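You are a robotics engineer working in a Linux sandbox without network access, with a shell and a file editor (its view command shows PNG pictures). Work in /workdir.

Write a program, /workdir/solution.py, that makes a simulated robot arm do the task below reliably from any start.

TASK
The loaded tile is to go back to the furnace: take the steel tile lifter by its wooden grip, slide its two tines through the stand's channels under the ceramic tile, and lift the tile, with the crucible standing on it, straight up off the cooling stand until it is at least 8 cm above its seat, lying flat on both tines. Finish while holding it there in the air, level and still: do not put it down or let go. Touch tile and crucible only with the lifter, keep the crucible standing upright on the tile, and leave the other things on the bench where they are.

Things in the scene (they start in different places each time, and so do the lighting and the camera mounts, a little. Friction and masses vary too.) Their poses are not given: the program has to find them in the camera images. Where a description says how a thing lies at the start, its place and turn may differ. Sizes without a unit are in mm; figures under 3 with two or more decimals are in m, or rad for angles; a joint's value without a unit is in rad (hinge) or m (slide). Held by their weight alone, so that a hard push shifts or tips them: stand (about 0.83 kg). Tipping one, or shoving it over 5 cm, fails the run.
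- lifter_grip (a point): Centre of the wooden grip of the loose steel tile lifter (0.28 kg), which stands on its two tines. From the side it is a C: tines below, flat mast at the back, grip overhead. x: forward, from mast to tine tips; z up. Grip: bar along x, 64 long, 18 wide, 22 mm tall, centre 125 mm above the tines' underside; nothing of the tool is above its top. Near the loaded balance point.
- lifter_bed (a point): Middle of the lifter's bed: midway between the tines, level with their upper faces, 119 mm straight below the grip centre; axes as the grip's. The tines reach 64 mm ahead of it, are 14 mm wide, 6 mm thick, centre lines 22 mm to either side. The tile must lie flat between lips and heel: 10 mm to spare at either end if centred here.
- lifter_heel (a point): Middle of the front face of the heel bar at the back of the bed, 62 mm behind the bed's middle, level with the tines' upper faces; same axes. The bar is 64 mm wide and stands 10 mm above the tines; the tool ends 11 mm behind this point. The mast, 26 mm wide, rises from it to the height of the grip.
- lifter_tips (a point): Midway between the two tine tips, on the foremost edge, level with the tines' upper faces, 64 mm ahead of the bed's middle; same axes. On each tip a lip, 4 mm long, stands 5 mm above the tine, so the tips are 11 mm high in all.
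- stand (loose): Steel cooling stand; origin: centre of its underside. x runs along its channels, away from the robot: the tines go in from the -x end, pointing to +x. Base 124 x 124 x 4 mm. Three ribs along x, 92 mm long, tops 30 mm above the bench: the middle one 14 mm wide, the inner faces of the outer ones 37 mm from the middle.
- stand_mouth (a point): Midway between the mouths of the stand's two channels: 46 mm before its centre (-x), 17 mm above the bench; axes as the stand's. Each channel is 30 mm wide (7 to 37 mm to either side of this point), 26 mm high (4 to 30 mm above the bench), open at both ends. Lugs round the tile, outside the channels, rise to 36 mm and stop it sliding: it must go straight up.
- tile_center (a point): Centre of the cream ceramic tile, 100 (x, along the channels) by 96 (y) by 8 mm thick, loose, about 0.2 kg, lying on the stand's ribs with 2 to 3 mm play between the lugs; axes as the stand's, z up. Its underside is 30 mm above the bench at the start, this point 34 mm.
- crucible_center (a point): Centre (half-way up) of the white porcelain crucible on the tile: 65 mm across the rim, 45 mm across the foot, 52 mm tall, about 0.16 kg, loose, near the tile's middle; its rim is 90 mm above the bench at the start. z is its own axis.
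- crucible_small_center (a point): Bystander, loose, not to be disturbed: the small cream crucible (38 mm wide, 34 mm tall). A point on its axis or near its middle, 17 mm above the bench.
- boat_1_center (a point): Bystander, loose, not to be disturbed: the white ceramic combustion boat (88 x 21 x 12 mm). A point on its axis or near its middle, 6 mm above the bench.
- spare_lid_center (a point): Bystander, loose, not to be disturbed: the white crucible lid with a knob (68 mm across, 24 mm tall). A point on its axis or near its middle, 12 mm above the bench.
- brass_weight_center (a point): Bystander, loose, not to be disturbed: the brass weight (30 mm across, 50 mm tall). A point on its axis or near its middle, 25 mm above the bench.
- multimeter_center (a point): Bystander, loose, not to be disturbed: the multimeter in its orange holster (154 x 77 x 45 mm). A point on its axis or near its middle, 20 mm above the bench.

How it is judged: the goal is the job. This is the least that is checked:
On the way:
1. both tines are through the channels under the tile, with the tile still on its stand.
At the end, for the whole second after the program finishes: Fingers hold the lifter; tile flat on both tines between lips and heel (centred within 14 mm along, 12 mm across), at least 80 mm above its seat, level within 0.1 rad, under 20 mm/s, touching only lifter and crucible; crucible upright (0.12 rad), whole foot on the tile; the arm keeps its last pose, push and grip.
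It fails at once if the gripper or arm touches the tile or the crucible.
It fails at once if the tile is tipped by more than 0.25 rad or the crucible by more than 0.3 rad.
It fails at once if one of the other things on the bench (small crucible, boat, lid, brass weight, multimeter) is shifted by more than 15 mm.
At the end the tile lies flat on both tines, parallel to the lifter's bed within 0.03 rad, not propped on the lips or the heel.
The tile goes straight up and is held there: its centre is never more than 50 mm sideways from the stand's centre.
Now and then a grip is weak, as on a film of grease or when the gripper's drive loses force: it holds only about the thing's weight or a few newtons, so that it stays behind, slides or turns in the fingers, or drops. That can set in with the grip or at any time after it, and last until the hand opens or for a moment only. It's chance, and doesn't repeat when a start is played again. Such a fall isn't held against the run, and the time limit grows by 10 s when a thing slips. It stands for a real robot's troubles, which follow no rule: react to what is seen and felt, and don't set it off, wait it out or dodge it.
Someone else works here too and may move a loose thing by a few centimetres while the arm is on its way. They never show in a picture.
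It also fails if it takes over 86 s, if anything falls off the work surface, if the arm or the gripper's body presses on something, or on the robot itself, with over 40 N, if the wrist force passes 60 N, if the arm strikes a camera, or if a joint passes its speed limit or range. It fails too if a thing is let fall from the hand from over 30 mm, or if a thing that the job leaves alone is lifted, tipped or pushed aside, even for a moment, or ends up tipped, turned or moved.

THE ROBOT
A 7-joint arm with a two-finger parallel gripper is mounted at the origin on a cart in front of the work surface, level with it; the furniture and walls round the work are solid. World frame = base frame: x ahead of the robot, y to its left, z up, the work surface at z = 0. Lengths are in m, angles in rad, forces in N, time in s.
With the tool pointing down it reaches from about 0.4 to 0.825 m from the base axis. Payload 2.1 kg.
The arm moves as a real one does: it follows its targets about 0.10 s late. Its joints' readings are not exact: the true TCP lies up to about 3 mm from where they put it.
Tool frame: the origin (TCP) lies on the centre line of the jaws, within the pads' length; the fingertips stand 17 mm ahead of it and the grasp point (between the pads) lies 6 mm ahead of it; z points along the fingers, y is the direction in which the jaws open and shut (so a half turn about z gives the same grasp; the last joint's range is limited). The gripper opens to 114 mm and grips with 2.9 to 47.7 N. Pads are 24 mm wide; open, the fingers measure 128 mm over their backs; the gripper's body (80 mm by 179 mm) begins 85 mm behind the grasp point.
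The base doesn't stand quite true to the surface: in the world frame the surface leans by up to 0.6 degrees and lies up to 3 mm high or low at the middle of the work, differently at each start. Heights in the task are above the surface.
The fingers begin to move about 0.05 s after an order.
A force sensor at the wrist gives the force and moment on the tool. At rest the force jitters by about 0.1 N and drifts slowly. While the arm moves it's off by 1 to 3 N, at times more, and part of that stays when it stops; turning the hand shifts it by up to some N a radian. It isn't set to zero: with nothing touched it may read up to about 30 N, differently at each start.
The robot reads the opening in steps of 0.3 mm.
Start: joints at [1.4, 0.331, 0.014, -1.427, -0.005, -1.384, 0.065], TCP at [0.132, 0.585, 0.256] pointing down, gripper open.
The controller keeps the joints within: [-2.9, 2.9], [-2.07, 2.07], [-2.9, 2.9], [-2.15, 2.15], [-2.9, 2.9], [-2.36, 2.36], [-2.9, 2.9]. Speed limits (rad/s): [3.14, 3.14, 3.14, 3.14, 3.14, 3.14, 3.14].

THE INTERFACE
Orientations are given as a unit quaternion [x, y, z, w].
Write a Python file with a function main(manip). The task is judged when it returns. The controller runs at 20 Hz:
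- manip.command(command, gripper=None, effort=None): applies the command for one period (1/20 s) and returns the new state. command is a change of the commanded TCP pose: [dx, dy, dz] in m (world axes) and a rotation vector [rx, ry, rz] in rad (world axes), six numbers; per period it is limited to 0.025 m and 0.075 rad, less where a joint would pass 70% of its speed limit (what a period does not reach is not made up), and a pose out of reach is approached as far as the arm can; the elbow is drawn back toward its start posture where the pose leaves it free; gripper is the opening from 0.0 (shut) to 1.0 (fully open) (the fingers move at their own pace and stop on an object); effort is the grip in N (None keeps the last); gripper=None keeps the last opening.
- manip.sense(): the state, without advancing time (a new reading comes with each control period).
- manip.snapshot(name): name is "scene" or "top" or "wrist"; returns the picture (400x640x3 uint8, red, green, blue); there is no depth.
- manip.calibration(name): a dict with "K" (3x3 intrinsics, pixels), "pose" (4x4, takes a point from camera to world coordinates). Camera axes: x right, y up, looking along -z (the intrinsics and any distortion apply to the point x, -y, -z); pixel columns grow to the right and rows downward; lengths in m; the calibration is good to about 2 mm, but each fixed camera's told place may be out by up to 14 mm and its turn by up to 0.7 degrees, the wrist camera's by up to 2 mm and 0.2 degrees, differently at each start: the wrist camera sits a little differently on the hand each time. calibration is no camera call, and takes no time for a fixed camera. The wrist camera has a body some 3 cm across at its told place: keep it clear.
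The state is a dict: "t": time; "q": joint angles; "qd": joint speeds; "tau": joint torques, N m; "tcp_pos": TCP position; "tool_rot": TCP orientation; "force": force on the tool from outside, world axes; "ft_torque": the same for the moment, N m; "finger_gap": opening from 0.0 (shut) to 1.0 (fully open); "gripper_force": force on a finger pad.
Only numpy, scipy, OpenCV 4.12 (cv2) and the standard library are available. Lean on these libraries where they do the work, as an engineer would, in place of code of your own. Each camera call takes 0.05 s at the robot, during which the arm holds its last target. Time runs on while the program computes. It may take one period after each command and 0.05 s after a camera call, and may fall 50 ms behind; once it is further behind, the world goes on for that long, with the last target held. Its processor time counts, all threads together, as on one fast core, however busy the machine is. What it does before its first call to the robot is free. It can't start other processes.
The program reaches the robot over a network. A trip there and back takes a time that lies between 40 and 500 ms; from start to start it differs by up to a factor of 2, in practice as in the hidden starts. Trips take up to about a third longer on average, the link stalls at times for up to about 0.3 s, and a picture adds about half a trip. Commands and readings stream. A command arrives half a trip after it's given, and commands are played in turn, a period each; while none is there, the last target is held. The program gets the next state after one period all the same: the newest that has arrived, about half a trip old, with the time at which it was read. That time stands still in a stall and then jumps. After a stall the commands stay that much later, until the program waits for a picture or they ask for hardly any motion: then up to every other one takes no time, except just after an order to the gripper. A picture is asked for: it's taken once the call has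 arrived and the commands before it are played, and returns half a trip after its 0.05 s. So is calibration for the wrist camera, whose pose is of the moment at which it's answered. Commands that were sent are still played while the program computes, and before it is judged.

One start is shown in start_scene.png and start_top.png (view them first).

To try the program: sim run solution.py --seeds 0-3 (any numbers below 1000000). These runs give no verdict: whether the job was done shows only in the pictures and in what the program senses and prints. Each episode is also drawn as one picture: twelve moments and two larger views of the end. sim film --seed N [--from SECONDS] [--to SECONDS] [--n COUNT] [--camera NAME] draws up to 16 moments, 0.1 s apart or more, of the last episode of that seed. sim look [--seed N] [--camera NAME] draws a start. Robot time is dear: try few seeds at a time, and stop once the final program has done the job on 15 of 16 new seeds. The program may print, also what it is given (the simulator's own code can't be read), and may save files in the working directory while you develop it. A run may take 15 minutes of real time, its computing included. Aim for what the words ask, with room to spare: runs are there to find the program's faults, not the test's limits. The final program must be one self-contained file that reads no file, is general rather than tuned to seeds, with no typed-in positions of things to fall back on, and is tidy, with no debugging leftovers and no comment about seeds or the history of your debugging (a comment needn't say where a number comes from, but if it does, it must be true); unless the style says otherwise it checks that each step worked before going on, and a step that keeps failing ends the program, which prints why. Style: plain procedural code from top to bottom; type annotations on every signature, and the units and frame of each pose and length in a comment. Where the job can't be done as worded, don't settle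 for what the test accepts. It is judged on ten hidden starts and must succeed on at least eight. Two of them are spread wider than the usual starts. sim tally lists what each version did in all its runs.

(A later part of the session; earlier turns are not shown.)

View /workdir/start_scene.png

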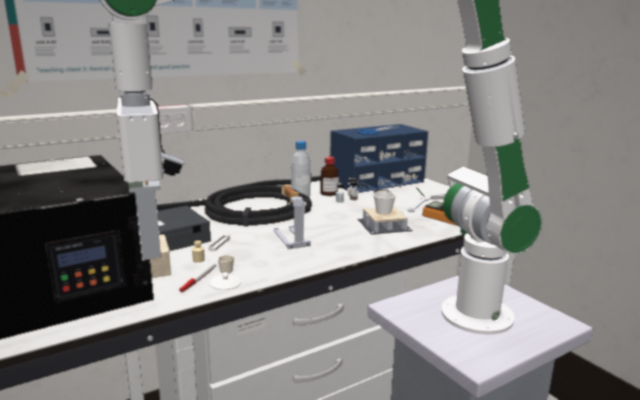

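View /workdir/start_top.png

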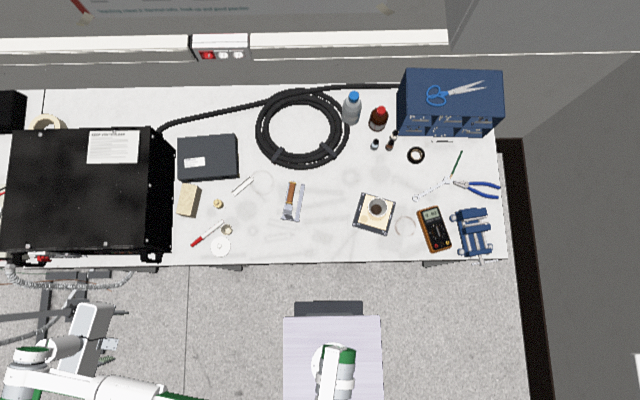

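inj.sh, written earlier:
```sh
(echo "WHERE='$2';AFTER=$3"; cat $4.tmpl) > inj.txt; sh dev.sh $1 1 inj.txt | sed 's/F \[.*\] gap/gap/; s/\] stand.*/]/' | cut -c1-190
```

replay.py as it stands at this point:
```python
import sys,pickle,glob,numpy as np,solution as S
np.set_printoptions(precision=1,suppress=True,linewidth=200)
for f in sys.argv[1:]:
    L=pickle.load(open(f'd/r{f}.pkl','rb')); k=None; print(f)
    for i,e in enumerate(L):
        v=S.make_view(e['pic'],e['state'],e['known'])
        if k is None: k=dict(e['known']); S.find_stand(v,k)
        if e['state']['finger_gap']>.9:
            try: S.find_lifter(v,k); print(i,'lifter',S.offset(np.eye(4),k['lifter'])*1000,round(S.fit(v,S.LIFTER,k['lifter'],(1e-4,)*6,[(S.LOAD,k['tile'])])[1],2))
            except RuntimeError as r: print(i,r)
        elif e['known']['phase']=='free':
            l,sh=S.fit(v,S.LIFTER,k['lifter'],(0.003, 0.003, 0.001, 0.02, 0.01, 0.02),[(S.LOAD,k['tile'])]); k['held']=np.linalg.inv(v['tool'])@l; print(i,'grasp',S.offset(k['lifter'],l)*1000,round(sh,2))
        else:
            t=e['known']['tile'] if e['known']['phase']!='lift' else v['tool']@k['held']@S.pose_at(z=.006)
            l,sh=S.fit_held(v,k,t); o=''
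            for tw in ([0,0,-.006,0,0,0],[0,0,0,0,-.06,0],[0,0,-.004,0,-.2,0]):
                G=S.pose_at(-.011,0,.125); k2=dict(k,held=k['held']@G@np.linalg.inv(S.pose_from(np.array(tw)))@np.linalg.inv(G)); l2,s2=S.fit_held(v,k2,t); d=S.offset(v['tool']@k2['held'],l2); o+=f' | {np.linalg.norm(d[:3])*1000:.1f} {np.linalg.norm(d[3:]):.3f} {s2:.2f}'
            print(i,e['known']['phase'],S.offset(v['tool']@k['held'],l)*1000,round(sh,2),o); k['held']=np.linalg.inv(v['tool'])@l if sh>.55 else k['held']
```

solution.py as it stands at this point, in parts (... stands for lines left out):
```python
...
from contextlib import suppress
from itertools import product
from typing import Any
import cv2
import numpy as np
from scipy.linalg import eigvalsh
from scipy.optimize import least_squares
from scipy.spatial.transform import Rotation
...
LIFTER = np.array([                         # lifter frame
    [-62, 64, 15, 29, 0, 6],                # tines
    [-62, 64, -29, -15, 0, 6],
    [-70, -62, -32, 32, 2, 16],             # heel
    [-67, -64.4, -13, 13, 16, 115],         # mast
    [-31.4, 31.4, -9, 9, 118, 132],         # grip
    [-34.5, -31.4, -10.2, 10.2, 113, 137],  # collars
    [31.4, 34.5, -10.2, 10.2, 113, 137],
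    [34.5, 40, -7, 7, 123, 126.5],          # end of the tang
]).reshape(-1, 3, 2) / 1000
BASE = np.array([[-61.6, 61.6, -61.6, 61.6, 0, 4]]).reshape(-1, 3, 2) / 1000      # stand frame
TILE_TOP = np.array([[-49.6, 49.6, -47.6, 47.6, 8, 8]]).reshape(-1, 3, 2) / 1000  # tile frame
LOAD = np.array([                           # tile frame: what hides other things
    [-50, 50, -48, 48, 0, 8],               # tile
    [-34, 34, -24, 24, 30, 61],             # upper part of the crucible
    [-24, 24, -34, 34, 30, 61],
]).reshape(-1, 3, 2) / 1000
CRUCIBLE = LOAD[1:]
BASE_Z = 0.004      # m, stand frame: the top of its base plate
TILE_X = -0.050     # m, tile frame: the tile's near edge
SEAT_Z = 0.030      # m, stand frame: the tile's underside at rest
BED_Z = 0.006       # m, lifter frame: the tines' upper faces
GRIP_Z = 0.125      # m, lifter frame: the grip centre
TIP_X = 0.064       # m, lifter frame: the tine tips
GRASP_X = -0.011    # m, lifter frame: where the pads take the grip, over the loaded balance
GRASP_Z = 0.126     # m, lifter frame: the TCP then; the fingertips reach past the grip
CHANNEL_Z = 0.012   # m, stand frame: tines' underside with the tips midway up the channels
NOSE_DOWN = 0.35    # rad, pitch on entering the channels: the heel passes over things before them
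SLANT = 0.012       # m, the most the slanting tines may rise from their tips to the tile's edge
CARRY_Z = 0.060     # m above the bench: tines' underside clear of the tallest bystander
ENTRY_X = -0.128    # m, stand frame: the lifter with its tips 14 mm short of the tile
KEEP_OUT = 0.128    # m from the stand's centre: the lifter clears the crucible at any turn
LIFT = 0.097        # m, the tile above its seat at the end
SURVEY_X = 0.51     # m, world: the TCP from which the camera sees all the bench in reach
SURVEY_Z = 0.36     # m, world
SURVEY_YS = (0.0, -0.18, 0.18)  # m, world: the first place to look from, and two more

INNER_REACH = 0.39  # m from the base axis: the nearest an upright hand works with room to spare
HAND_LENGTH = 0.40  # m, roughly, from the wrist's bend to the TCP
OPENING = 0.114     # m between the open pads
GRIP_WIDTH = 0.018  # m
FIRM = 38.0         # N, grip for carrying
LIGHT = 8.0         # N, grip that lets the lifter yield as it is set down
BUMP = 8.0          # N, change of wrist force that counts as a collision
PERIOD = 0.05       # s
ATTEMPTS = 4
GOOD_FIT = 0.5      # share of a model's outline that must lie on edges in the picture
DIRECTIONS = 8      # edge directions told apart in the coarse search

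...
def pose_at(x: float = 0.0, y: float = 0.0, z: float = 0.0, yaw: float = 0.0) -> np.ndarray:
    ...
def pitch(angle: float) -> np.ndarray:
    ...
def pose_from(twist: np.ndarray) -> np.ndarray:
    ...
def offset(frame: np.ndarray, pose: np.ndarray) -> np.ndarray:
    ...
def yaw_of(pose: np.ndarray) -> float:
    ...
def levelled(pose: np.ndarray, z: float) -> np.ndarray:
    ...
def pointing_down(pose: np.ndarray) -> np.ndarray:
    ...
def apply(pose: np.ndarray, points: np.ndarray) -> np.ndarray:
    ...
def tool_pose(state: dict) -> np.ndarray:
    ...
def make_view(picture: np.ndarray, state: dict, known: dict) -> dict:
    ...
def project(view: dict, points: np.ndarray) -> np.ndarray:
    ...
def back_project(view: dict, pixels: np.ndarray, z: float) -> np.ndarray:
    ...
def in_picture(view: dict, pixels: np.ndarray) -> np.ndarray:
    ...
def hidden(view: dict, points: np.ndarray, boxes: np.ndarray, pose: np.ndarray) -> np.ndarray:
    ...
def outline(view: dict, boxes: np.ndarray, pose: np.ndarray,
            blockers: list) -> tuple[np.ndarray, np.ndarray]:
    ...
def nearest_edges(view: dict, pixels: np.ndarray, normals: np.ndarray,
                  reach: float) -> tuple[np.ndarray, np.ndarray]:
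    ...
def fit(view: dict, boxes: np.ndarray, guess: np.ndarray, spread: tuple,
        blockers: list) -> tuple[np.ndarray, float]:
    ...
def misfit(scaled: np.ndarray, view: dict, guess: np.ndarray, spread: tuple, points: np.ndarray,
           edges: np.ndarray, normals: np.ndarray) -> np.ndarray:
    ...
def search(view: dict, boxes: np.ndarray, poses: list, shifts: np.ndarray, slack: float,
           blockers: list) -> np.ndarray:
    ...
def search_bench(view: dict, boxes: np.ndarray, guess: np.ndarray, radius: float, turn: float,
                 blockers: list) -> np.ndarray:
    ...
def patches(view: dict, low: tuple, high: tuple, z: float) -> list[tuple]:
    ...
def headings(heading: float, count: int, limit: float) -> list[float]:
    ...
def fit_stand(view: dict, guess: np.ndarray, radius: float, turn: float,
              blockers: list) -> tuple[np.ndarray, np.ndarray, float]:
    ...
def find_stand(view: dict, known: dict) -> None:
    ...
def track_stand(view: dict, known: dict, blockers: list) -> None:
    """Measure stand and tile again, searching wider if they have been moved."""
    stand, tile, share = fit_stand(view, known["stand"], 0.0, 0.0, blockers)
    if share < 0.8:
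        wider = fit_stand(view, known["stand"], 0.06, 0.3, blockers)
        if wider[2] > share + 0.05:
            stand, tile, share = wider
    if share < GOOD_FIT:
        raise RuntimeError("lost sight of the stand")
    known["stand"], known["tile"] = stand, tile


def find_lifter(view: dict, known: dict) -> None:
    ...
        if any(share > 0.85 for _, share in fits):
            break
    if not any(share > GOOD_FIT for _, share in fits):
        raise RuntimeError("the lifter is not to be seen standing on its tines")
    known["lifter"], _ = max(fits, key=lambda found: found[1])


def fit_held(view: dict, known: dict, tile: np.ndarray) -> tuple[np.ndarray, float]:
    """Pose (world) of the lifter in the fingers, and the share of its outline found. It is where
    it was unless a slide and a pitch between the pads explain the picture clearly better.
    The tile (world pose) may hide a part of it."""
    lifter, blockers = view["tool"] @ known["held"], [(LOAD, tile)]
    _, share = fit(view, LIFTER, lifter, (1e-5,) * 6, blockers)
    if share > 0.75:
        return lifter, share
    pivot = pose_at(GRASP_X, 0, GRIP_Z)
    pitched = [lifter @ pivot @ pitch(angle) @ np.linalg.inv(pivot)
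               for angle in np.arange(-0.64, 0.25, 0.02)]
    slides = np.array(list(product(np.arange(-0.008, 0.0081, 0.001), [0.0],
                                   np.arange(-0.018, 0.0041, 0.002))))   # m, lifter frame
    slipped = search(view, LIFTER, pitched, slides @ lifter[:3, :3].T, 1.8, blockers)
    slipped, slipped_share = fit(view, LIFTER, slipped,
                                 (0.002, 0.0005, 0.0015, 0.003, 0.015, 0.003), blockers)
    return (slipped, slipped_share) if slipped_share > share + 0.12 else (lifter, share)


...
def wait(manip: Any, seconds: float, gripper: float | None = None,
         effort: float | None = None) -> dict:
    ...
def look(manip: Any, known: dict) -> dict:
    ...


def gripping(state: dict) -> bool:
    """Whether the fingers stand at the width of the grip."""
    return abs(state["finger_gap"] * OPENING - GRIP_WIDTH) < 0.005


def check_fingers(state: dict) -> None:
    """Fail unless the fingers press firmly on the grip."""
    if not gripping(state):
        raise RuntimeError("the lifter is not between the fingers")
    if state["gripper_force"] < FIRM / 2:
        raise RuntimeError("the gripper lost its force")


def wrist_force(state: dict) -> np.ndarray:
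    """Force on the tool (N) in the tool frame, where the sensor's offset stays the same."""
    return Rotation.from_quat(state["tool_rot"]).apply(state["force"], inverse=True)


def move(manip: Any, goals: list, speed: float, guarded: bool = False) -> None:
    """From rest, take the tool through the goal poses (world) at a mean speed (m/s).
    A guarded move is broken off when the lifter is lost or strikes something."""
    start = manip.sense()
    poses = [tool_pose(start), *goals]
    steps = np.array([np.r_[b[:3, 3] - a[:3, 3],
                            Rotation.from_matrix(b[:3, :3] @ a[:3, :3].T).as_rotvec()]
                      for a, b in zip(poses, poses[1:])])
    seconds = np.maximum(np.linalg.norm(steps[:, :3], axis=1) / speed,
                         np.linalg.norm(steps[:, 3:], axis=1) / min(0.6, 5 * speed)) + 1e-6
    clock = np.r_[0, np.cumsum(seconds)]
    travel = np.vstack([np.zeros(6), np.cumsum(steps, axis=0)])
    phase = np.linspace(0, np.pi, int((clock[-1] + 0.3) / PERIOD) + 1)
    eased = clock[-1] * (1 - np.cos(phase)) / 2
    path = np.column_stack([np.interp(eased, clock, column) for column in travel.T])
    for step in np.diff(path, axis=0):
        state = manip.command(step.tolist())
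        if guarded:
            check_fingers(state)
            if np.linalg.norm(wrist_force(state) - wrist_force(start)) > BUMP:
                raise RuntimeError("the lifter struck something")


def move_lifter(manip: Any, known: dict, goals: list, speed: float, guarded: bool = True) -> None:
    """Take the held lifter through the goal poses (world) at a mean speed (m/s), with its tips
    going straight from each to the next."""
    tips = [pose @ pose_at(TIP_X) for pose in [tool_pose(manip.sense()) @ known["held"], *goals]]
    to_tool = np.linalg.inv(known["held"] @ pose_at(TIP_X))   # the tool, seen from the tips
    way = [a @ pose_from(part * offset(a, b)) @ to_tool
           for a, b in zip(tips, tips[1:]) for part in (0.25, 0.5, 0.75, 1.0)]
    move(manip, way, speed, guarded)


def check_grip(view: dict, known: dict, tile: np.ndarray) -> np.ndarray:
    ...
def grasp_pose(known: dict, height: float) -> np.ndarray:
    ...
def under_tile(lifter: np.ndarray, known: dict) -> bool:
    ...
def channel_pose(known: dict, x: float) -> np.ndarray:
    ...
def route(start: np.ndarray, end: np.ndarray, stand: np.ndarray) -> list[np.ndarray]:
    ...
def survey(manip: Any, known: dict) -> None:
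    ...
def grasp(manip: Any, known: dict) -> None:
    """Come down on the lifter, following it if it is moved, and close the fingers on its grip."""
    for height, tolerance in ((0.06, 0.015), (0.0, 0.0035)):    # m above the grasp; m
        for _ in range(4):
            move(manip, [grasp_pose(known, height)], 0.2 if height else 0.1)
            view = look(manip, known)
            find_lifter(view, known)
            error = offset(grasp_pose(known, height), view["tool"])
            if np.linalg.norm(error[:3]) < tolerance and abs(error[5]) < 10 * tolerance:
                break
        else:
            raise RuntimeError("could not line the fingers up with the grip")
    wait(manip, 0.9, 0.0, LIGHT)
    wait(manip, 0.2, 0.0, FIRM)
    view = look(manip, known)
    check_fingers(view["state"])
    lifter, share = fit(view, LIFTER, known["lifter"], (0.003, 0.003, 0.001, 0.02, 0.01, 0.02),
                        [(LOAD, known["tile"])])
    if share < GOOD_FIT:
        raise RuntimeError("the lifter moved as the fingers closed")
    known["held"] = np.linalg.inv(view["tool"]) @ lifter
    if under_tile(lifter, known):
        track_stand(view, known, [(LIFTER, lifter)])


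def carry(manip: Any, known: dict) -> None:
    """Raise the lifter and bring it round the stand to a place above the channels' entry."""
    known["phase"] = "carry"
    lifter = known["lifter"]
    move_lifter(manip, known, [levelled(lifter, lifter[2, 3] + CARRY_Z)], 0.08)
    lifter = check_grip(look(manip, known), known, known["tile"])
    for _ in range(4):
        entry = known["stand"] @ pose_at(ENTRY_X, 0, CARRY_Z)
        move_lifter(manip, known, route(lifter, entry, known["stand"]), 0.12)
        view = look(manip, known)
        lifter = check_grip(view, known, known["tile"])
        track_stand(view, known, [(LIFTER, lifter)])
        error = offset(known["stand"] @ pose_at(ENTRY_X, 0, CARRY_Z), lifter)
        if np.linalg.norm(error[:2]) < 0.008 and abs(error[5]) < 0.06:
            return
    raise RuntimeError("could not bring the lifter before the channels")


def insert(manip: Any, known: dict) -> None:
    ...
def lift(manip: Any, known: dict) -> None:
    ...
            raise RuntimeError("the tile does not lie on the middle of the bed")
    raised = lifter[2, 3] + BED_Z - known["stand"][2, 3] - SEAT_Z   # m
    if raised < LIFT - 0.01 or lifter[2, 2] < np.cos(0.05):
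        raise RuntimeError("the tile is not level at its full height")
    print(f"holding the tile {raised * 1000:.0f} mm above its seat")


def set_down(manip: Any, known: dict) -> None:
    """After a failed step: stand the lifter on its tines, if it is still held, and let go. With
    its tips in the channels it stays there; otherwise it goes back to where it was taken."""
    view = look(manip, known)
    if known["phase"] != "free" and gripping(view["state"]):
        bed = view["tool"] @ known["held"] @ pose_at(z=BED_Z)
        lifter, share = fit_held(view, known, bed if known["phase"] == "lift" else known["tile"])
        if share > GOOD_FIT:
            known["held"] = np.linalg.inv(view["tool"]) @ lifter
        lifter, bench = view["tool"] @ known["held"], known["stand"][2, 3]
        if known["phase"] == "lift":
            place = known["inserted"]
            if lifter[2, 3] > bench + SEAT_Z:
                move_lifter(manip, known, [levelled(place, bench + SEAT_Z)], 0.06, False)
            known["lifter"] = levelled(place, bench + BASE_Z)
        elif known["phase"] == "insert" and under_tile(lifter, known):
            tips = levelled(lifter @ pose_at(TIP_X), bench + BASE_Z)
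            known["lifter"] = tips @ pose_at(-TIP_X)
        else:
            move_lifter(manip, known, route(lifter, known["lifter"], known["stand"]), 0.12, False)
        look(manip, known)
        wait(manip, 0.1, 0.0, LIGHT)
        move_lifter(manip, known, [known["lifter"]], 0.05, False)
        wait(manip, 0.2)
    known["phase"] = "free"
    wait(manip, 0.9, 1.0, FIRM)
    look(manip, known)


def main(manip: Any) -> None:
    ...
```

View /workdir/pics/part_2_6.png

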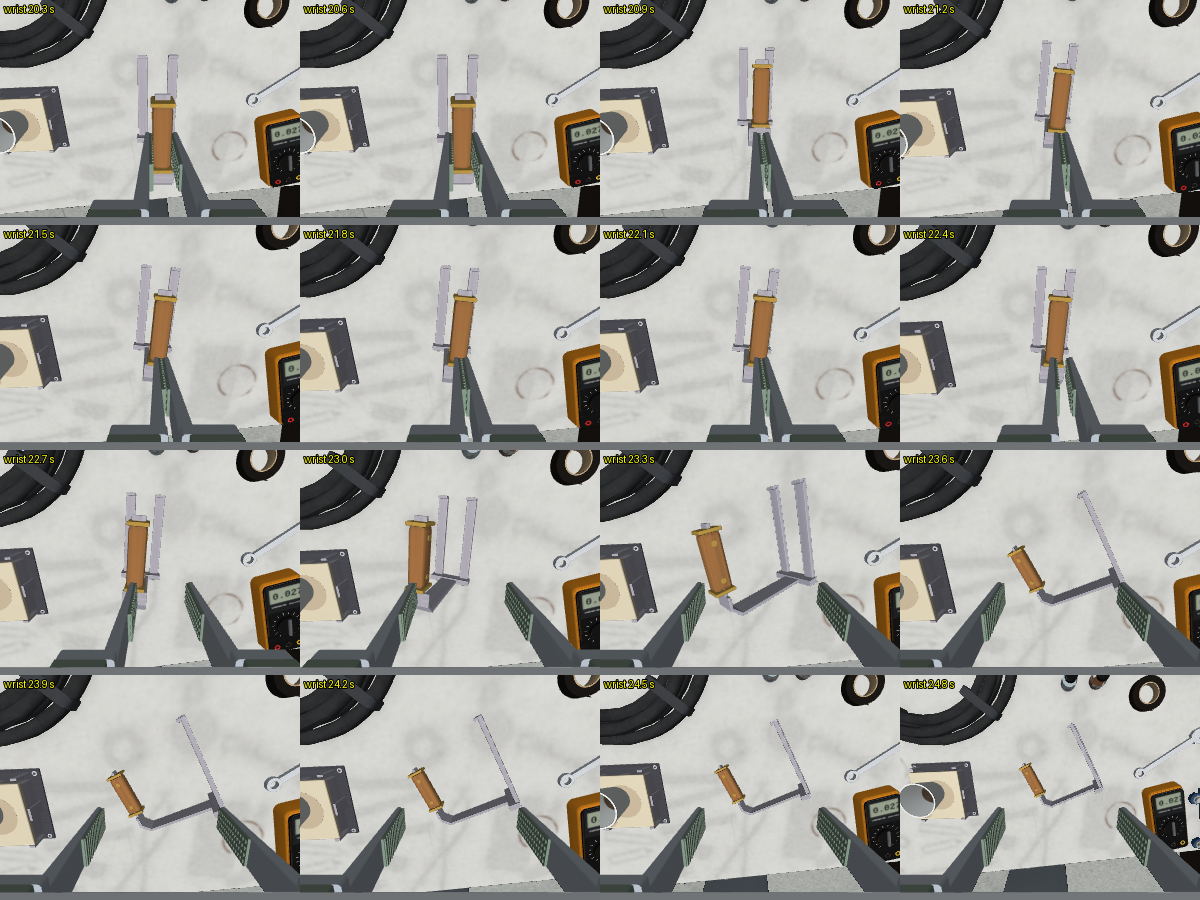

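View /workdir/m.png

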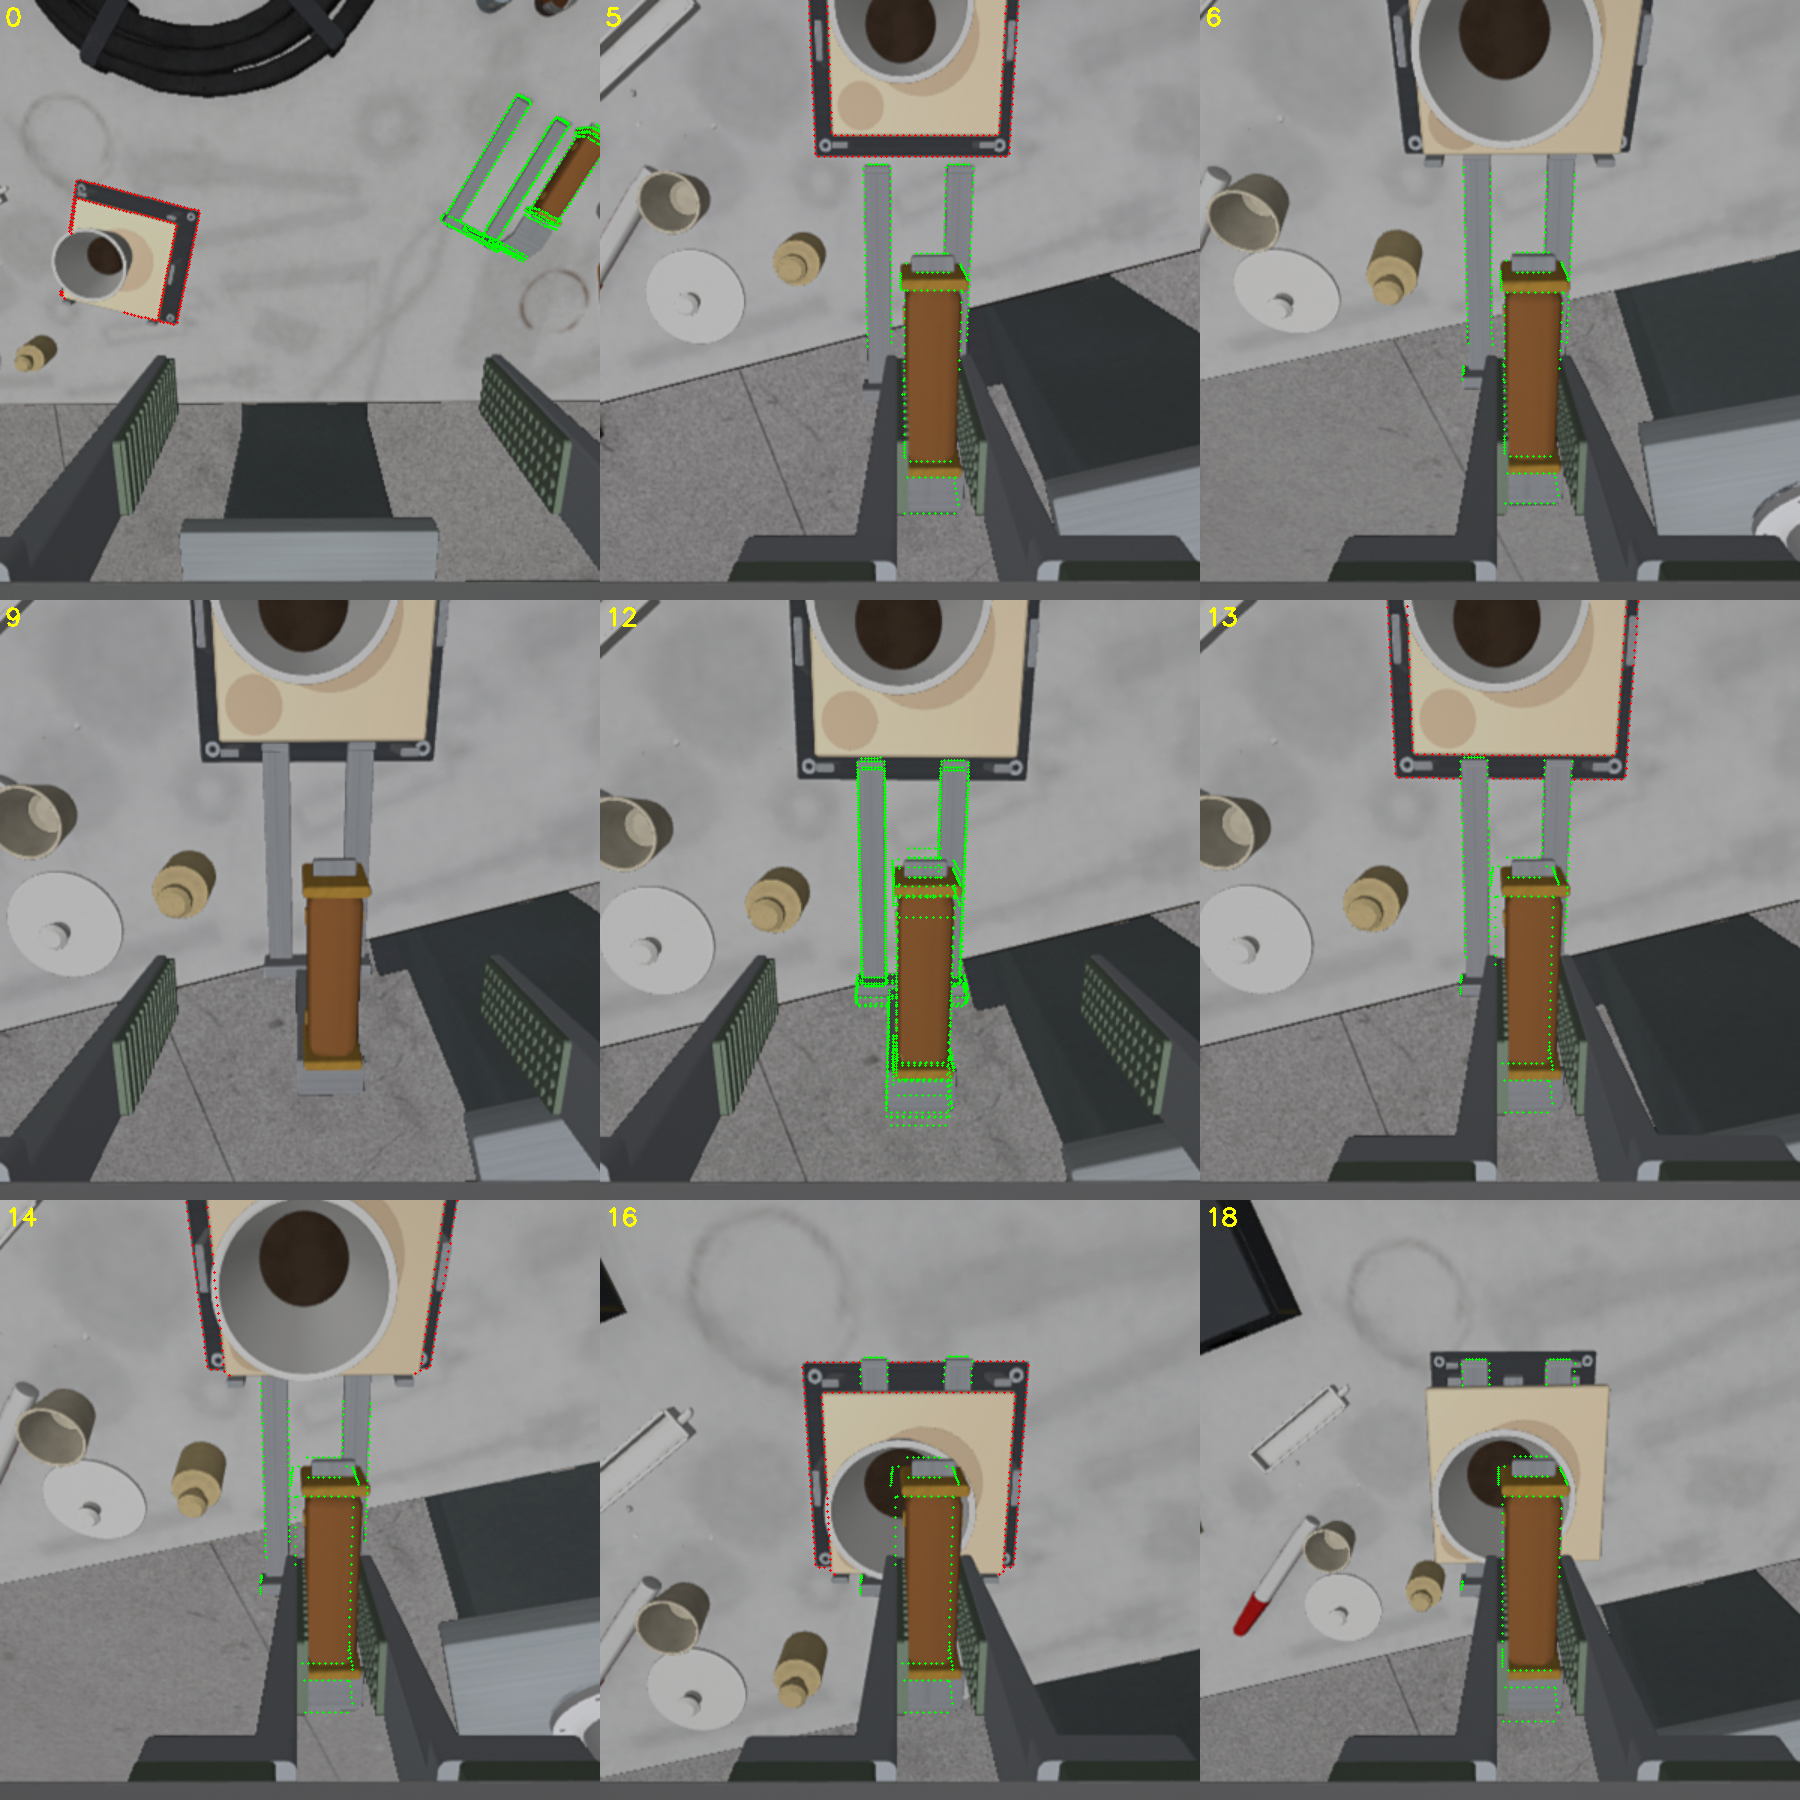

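```bash
cd /workdir; cat > ed.py <<'E'
s=open('solution.py').read()
def R(a,b):
    global s
    assert s.count(a)==1,a
    s=s.replace(a,b)
def F(a,b,t):
    global s
    i=s.index(a); j=s.index(b,i); s=s[:i]+t+s[j:]
R('# N, grip that lets the lifter yield as it is set down','# N, grip while the fingers close')
R('''BUMP = ''','''WEAK = 19.0         # N, grip below which the gripper's drive is failing
BUMP = ''')
R('''def fit_held''','''def fit_taken(view: dict, known: dict) -> tuple[np.ndarray, float]:
    """Pose (world) of the lifter just after the fingers have closed on it, which may have shoved
    or rocked it sideways, and the share of its outline found."""
    lifter, blockers = known["lifter"], [(LOAD, known["tile"])]
    rocked = [lifter @ pose_from(np.array([0, 0, 0, angle, 0, 0]))
              for angle in np.arange(-0.05, 0.051, 0.01)]
    shoves = np.outer(np.arange(-0.005, 0.0051, 0.001), lifter[:3, 1])   # m, world
    guesses = [lifter, search(view, LIFTER, rocked, shoves, 1.8, blockers)]
    return max((fit(view, LIFTER, guess, (0.003, 0.003, 0.001, 0.02, 0.01, 0.02), blockers)
                for guess in guesses), key=lambda found: found[1])


def fit_held''')
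F('    lifter, share = fit(view, LIFTER, known["lifter"]','    if share <','    lifter, share = fit_taken(view, known)\n')
R('''def check_fingers(state: dict) -> None:
    """Fail unless the fingers press firmly on the grip."""''','''def check_fingers(state: dict, least: float = WEAK) -> None:
    """Fail unless the fingers press on the grip with at least this force (N)."""''')
R('< FIRM / 2:','< least:')
R('''guarded: bool = False) -> None:
    """From rest, take the tool through the goal poses (world) at a mean speed (m/s).
    A guarded move is broken off when the lifter is lost or strikes something."""''','''least: float | None = None) -> None:
    """From rest, take the tool through the goal poses (world) at a mean speed (m/s). Given the
    least grip (N) to expect, break off when the grip fails or the lifter strikes something."""''')
R('''        if guarded:
            check_fingers(state)''','''        if least is not None:
            check_fingers(state, least)''')
R('guarded: bool = True)','least: float = WEAK)')
R('''going straight from each to the next."""''','''going straight from each to the next, as long as the grip is at least `least` (N)."""''')
R('move(manip, way, speed, guarded)','move(manip, way, speed, least)')
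R('''[levelled(lifter, lifter[2, 3] + CARRY_Z)], 0.08)''','''[levelled(lifter, lifter[2, 3] + TRIAL_Z)], 0.04)''')
R('''ENTRY_X = ''','''TRIAL_Z = 0.015     # m above the bench: where the grip is checked before the lifter is carried
DROP_Z = 0.030      # m above its place: below this, shut fingers would hit a fallen lifter
ENTRY_X = ''')
R('''    lifter = check_grip(look(manip, known), known, known["tile"])
    for _ in range(4):''','''    lifter = check_grip(look(manip, known), known, known["tile"])
    for _ in range(3):''')
F('def set_down','def main','''def way_back(lifter: np.ndarray, known: dict) -> tuple[list, np.ndarray]:
    """Where to stand the lifter, now at this pose (world), and the poses (world) that lead to
    just above that place: in the stand if it is well in, or else where it was taken."""
    stand, tips = known["stand"], lifter @ pose_at(TIP_X)
    depth = offset(stand, tips)[0] - TILE_X    # m of the tines under the tile
    way = []
    if known["phase"] == "lift":
        place = levelled(known["inserted"], stand[2, 3] + BASE_Z)
    elif under_tile(known["lifter"], known) or known["phase"] == "insert" and depth > 0.02:
        place = levelled(tips, stand[2, 3] + BASE_Z) @ pose_at(-TIP_X)
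    else:
        place = known["lifter"]
        if known["phase"] == "insert":
            lifter = pose_at(*(-max(depth + 0.014, 0.0) * stand[:3, 0])) @ lifter
            way.append(lifter)
        if np.linalg.norm(offset(place, lifter)[:2]) > 0.035:
            way += route(lifter, place, stand)
    if way or tips[2, 3] > place[2, 3] + DROP_Z:
        way.append(pose_at(z=DROP_Z) @ place)
    return way, place


def still_held(manip: Any, known: dict) -> bool:
    """Whether the lifter is still in the fingers; if so, note in `known` how it sits there."""
    view = look(manip, known)
    if known["phase"] == "free" or not gripping(view["state"]):
        return False
    bed = view["tool"] @ known["held"] @ pose_at(z=BED_Z)
    lifter, share = fit_held(view, known, bed if known["phase"] == "lift" else known["tile"])
    if share > GOOD_FIT:
        known["held"] = np.linalg.inv(view["tool"]) @ lifter
    return True


def set_down(manip: Any, known: dict) -> None:
    """After a failed step: stand the lifter on its tines, if it is still held, and let go."""
    holding = still_held(manip, known)
    if holding:
        way, known["lifter"] = way_back(tool_pose(manip.sense()) @ known["held"], known)
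        if way:
            with suppress(RuntimeError):
                move_lifter(manip, known, way, 0.06 if known["phase"] == "lift" else 0.12, 0.0)
            holding = still_held(manip, known)
    if holding:
        with suppress(RuntimeError):    # it may meet the ground early
            move_lifter(manip, known, [pose_at(z=0.001) @ known["lifter"]], 0.025, 0.0)
        wait(manip, 0.2)
    known["phase"] = "free"
    wait(manip, 0.7, 1.0)
    look(manip, known)


''')
R('np.linalg.norm(steps[:, 3:], axis=1) / min(0.6, 5 * speed))','np.linalg.norm(steps[:, 3:], axis=1) / min(0.6, 0.15 + 2.5 * speed))')
R('''    seconds = np.maximum(np.linalg.norm(steps[:, :3], axis=1) / speed,
                         np.linalg.norm(steps[:, 3:], axis=1) / min(0.6, 0.15 + 2.5 * speed)) + 1e-6''','''    turn_rate = min(0.6, 0.15 + 2.5 * speed)    # rad/s
    seconds = np.maximum(np.linalg.norm(steps[:, :3], axis=1) / speed,
                         np.linalg.norm(steps[:, 3:], axis=1) / turn_rate) + 1e-6''')
open('solution.py','w').write(s)
s=open('replay.py').read()
F("S.fit(v,S.LIFTER,k['lifter'],(0.003","; k['held']","S.fit_taken(v,k)")
open('replay.py','w').write(s)
E
python3 ed.py; OMP_NUM_THREADS=1 python3 replay.py 242401 | cut -c1-70 | tail -19; sh inj.sh 6 insert 42 drop | grep -v "slip \[.*0\. .*0\. .*0\. "; sh inj.sh 8 insert 20 inj | grep -v "slip \[.*0\. .*0\. .*0\. "
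```

```text
11 lifter [ 386.4  214.4    2.7   -3.5  -51.3 -245.4] 0.91
12 lifter [ 386.1  214.5    1.8   -1.2  -48.9 -247.7] 0.92
13 grasp [ 0.4 -2.9 -0.5  3.1 -5.7  4.7] 0.81
14 insert [ 0.  0.  0.  0.  0. -0.] 0.85  | 7.2 0.014 0.85 | 5.4 0.046
15 insert [-0.  0.  0.  0. -0.  0.] 0.83  | 7.1 0.011 0.84 | 7.1 0.058
16 insert [-1.5  0.  -0.6  0.7  9.5 -0.2] 0.82  | 6.7 0.009 0.82 | 6.0
17 lift [-0.  0.  0.  0. -0. -0.] 0.84  | 5.9 0.000 0.83 | 7.7 0.060 0
18 lift [ 0.  0.  0.  0. -0. -0.] 0.79  | 6.3 0.006 0.80 | 6.7 0.054 0
19 lift [ 0.  0. -0.  0. -0.  0.] 0.79  | 1.6 0.014 0.73 | 6.7 0.054 0
20 lift [ 0.  0. -0. -0. -0. -0.] 0.83  | 1.7 0.009 0.68 | 7.5 0.060 0
21 lifter [ 497.3  184.7    3.3   -4.6   -8.  -257.8] 0.82
22 lifter [ 497.8  184.6    4.5   -3.4   -9.4 -260.1] 0.78
23 lifter [ 497.4  184.1    2.9   -6.3  -11.3 -258.3] 0.83
24 lifter [ 497.3  184.7    2.9   -4.2  -10.  -257.3] 0.86
25 grasp [-0.  -1.3  0.3  2.7 -1.8  3.2] 0.83
26 insert [ 0.  0. -0.  0. -0. -0.] 0.81  | 5.8 0.001 0.75 | 7.5 0.059
27 insert [ 0. -0.  0. -0. -0. -0.] 0.81  | 6.0 0.001 0.78 | 7.6 0.060
28 lift [ 0. -0.  0. -0. -0.  0.] 0.78  | 5.8 0.003 0.73 | 7.3 0.058 0
29 lift [ 0. -0.  0. -0.  0. -0.] 0.78  | 5.9 0.001 0.77 | 7.7 0.061 0
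seed 6: ran (41.35 s, 2.14 s of it while the program computed)
  peaks (forces smoothed over 0.04 s; joint_speed as a share of its limit): {'wrist_N': 6.7, 'joint_speed': 0.22}
  printed:
    #0 t=3.9 free tcp [513.6  -0.3 362.9] gap 114.0 gf 0.0 q4 -1.38
        lifter [ 576.7 -121.     5.3    3.4    6.2 -110.6] [0.99, 0.96, 0.98, 0.83, 0.63]
    #1 t=6.2 free tcp [ 565.6 -121.1  189.3] gap 114.0 gf 0.0 q4 -1.54
        lifter [ 575.3 -122.9    6.6   -1.     5.3 -107.8] [0.92, 0.92]
    #2 t=7.8 free tcp [ 564.7 -121.9  131.5] gap 114.0 gf 0.0 q4 -1.63
        lifter [ 574.9 -122.7    5.2   -0.5    7.1 -107.7] [0.92, 0.92]
    #3 t=9.8 free tcp [ 564.9 -121.7  133.2] gap 17.8 gf 38.0 q4 -1.64
    #4 t=11.4 carry tcp [ 564.5 -120.9  148. ] gap 17.8 gf 38.0 q4 -1.63
    #5 t=15.4 carry tcp [410.5 133.1 193. ] gap 17.8 gf 38.0 q4 -1.94
        stand [549.3 122.9   6.3 -68.5] tile [-0.2 -1.  29.3 -1.6] [0.97, 0.96]
    #6 t=17.7 insert tcp [458.4 131.6 164. ] gap 17.8 gf 38.0 q4 -1.63
        stand [550.5 123.9   6.2 -71.6] tile [-0.3 -1.  29.2  3.5] [0.75, 0.91]
    WEAK at 18.1417
    attempt 1 failed: the gripper lost its force
    #7 t=19.2 insert tcp [493.9 127.2 161.1] gap 0.6 gf 0.0 q4 -1.55
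    #8 t=20.7 free tcp [494.2 127.8 160.9] gap 114.0 gf 0.0 q4 -1.55
    #9 t=22.4 free tcp [493.4 127.6 260.3] gap 114.0 gf 0.0 q4 -1.65
        lifter [435.1 130.4   5.6   2.7   4.4 -63.2] [0.0, 0.8, 0.0, 0.65]
    #10 t=24.0 free tcp [424.9 130.7 191.4] gap 114.0 gf 0.0 q4 -1.91
        lifter [440.7 130.8   8.9   0.1 -27.5 -61.6] [0.74, 0.66, 0.64, 0.89]
    #11 t=25.9 free tcp [426.2 131.6 134.5] gap 114.0 gf 0.0 q4 -1.98
        lifter [439.2 130.8   6.3   1.5 -37.8 -60. ] [0.68, 0.66, 0.67, 0.72]
    #12 t=27.1 free tcp [423.7 131.4 131.7] gap 114.0 gf 0.0 q4 -1.98
        lifter [440.  130.7   7.4   0.8 -35.  -60.9] [0.69, 0.75, 0.77, 0.53]
    #13 t=29.1 free tcp [423.2 131.3 131.7] gap 17.8 gf 38.0 q4 -1.98
        stand [549.5 122.8   6.1 -70.1] tile [-0.1 -1.  29.2  0.7] [0.9, 0.96]
    #14 t=31.6 insert tcp [473.9 130.7 160.3] gap 17.8 gf 38.0 q4 -1.57
        stand [550.2 123.7   5.4 -68.3] tile [-0.2 -1.1 29.5  2.4] [0.76, 0.91]
    #15 t=33.2 insert tcp [499.2 127.5 153.2] gap 17.8 gf 38.0 q4 -1.58
        stand [550.  122.9   5.5 -69.8] tile [-0.1 -1.1 29.5  0.3] [0.78, 0.97]
    #16 t=35.3 insert tcp [536.2 123.9 140.9] gap 17.8 gf 38.0 q4 -1.69
        stand [550.  121.9   5.8 -69. ] tile [-0.7 -1.1 29.3  1.2] [0.94, 0.97]
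    #17 t=37.3 lift tcp [536.  124.  157.1] gap 17.8 gf 38.0 q4 -1.68
    #18 t=39.8 lift tcp [536.2 124.  250.2] gap 17.8 gf 38.0 q4 -1.54
    holding the tile 97 mm above its seat
    end tile in lifter [-1.4 -1.1  1.5  3.   0.8  2.6] 0.97
    d/r243995.pkl
seed 6 drawn, picture: /workdir/pics/film_24_6.png
1 run
seed 8: ran (50.64 s, 2.34 s of it while the program computed)
  peaks (forces smoothed over 0.04 s; joint_speed as a share of its limit): {'wrist_N': 7.34, 'joint_speed': 0.21}; upsets: ['lifter was moved 16 mm at 6.7 s']
  printed:
    #0 t=4.8 free tcp [512.3  -1.9 360.2] gap 114.0 gf 0.0 q4 -1.40
        lifter [ 549.9 -227.8    3.4   -1.1   10.5 -381.6] [0.45, 0.15, 0.09, 0.88, 0.98, 0.91, 0.98, 0.83, 0.75]
    #1 t=7.3 free tcp [ 541.9 -223.6  188.8] gap 114.0 gf 0.0 q4 -1.52
        lifter [ 559.6 -215.1    3.8   -2.1    0.1 -376.7] [0.91, 0.9]
    #2 t=8.9 free tcp [ 548.6 -211.1  128.4] gap 114.0 gf 0.0 q4 -1.61
        lifter [ 558.8 -215.     1.7   -5.6    3.5 -375.7] [0.9, 0.9]
    #3 t=10.7 free tcp [ 548.9 -210.8  130.3] gap 17.8 gf 38.0 q4 -1.62
    #4 t=12.1 carry tcp [ 548.5 -211.5  144.8] gap 17.8 gf 38.0 q4 -1.60
    #5 t=16.3 carry tcp [401.8  96.8 189.4] gap 17.8 gf 38.0 q4 -1.99
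        stand [541.1  88.6   2.7 -75.7] tile [ 0.3 -0.4 29.4  0.2] [0.97, 0.96]
    WEAK at 17.3083
    #6 t=18.4 insert tcp [451.1  96.2 160.6] gap 18.1 gf 38.0 q4 -1.67
        slip [  23.5    0.1    3.4    1.4 -183.6    0.1] 0.91 in stand [-100.5    1.4   29.1    2.3  165.9    2. ]
    attempt 1 failed: the lifter slipped in the fingers
    #7 t=19.2 insert tcp [450.8  95.9 160.6] gap 18.1 gf 38.0 q4 -1.67
    #8 t=24.0 insert tcp [ 548.6 -210.8  159.2] gap 18.1 gf 38.0 q4 -1.42
        slip [  15.4    0.1   -4.2    0.5 -116.8   -0.9] 0.87 in stand [  55.  -306.1   23.6  -22.5 -111.  -300.2]
    #9 t=27.0 free tcp [ 549.5 -209.8  139.1] gap 114.0 gf 0.0 q4 -1.36
    #10 t=28.6 free tcp [ 549.4 -209.5  259.8] gap 114.0 gf 0.0 q4 -1.45
        lifter [ 560.4 -215.2    5.    -7.6   -0.8 -373.3] [0.88, 0.88]
    #11 t=29.9 free tcp [ 550.2 -211.3  191.5] gap 114.0 gf 0.0 q4 -1.55
        lifter [ 559.7 -214.5    2.8   -7.6    4.  -374.6] [0.88, 0.88]
    #12 t=31.4 free tcp [ 550.2 -209.4  128.6] gap 114.0 gf 0.0 q4 -1.63
        lifter [ 560.  -214.5    2.5   -6.8    0.6 -371.7] [0.9, 0.92]
    #13 t=33.2 free tcp [ 550.  -209.2  128.4] gap 17.8 gf 38.0 q4 -1.63
    #14 t=34.5 carry tcp [ 549.6 -210.9  143.4] gap 17.8 gf 38.0 q4 -1.61
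    #15 t=38.6 carry tcp [402.4  98.4 188.7] gap 17.8 gf 38.0 q4 -1.99
        stand [541.   88.8   2.7 -75.9] tile [-0.3 -1.  29.4 26.5] [0.97, 0.96]
    #16 t=40.8 insert tcp [450.2  96.2 158.9] gap 17.8 gf 38.0 q4 -1.68
        stand [542.1  88.6   2.8 -77.2] tile [-0.5 -0.9 29.1 30.3] [0.77, 0.91]
    #17 t=42.6 insert tcp [494.4  91.6 152. ] gap 17.8 gf 38.0 q4 -1.64
        stand [541.9  88.4   2.2 -73.7] tile [-0.8 -1.1 29.2 28.3] [0.97, 0.94]
    #18 t=44.5 insert tcp [530.   88.7 140.1] gap 17.8 gf 38.0 q4 -1.75
        stand [541.5  88.4   2.  -73.8] tile [-0.9 -1.  29.1 26.5] [0.93, 0.94]
    #19 t=46.2 lift tcp [529.7  88.8 155.8] gap 17.8 gf 38.0 q4 -1.73
    #20 t=49.2 lift tcp [530.6  88.8 249.1] gap 17.8 gf 38.0 q4 -1.60
    holding the tile 97 mm above its seat
    end tile in lifter [-0.7 -1.   1.6  1.1  1.4 19.5] 0.94
    d/r244444.pkl
seed 8 drawn, picture: /workdir/pics/film_25_8.png
1 run
```

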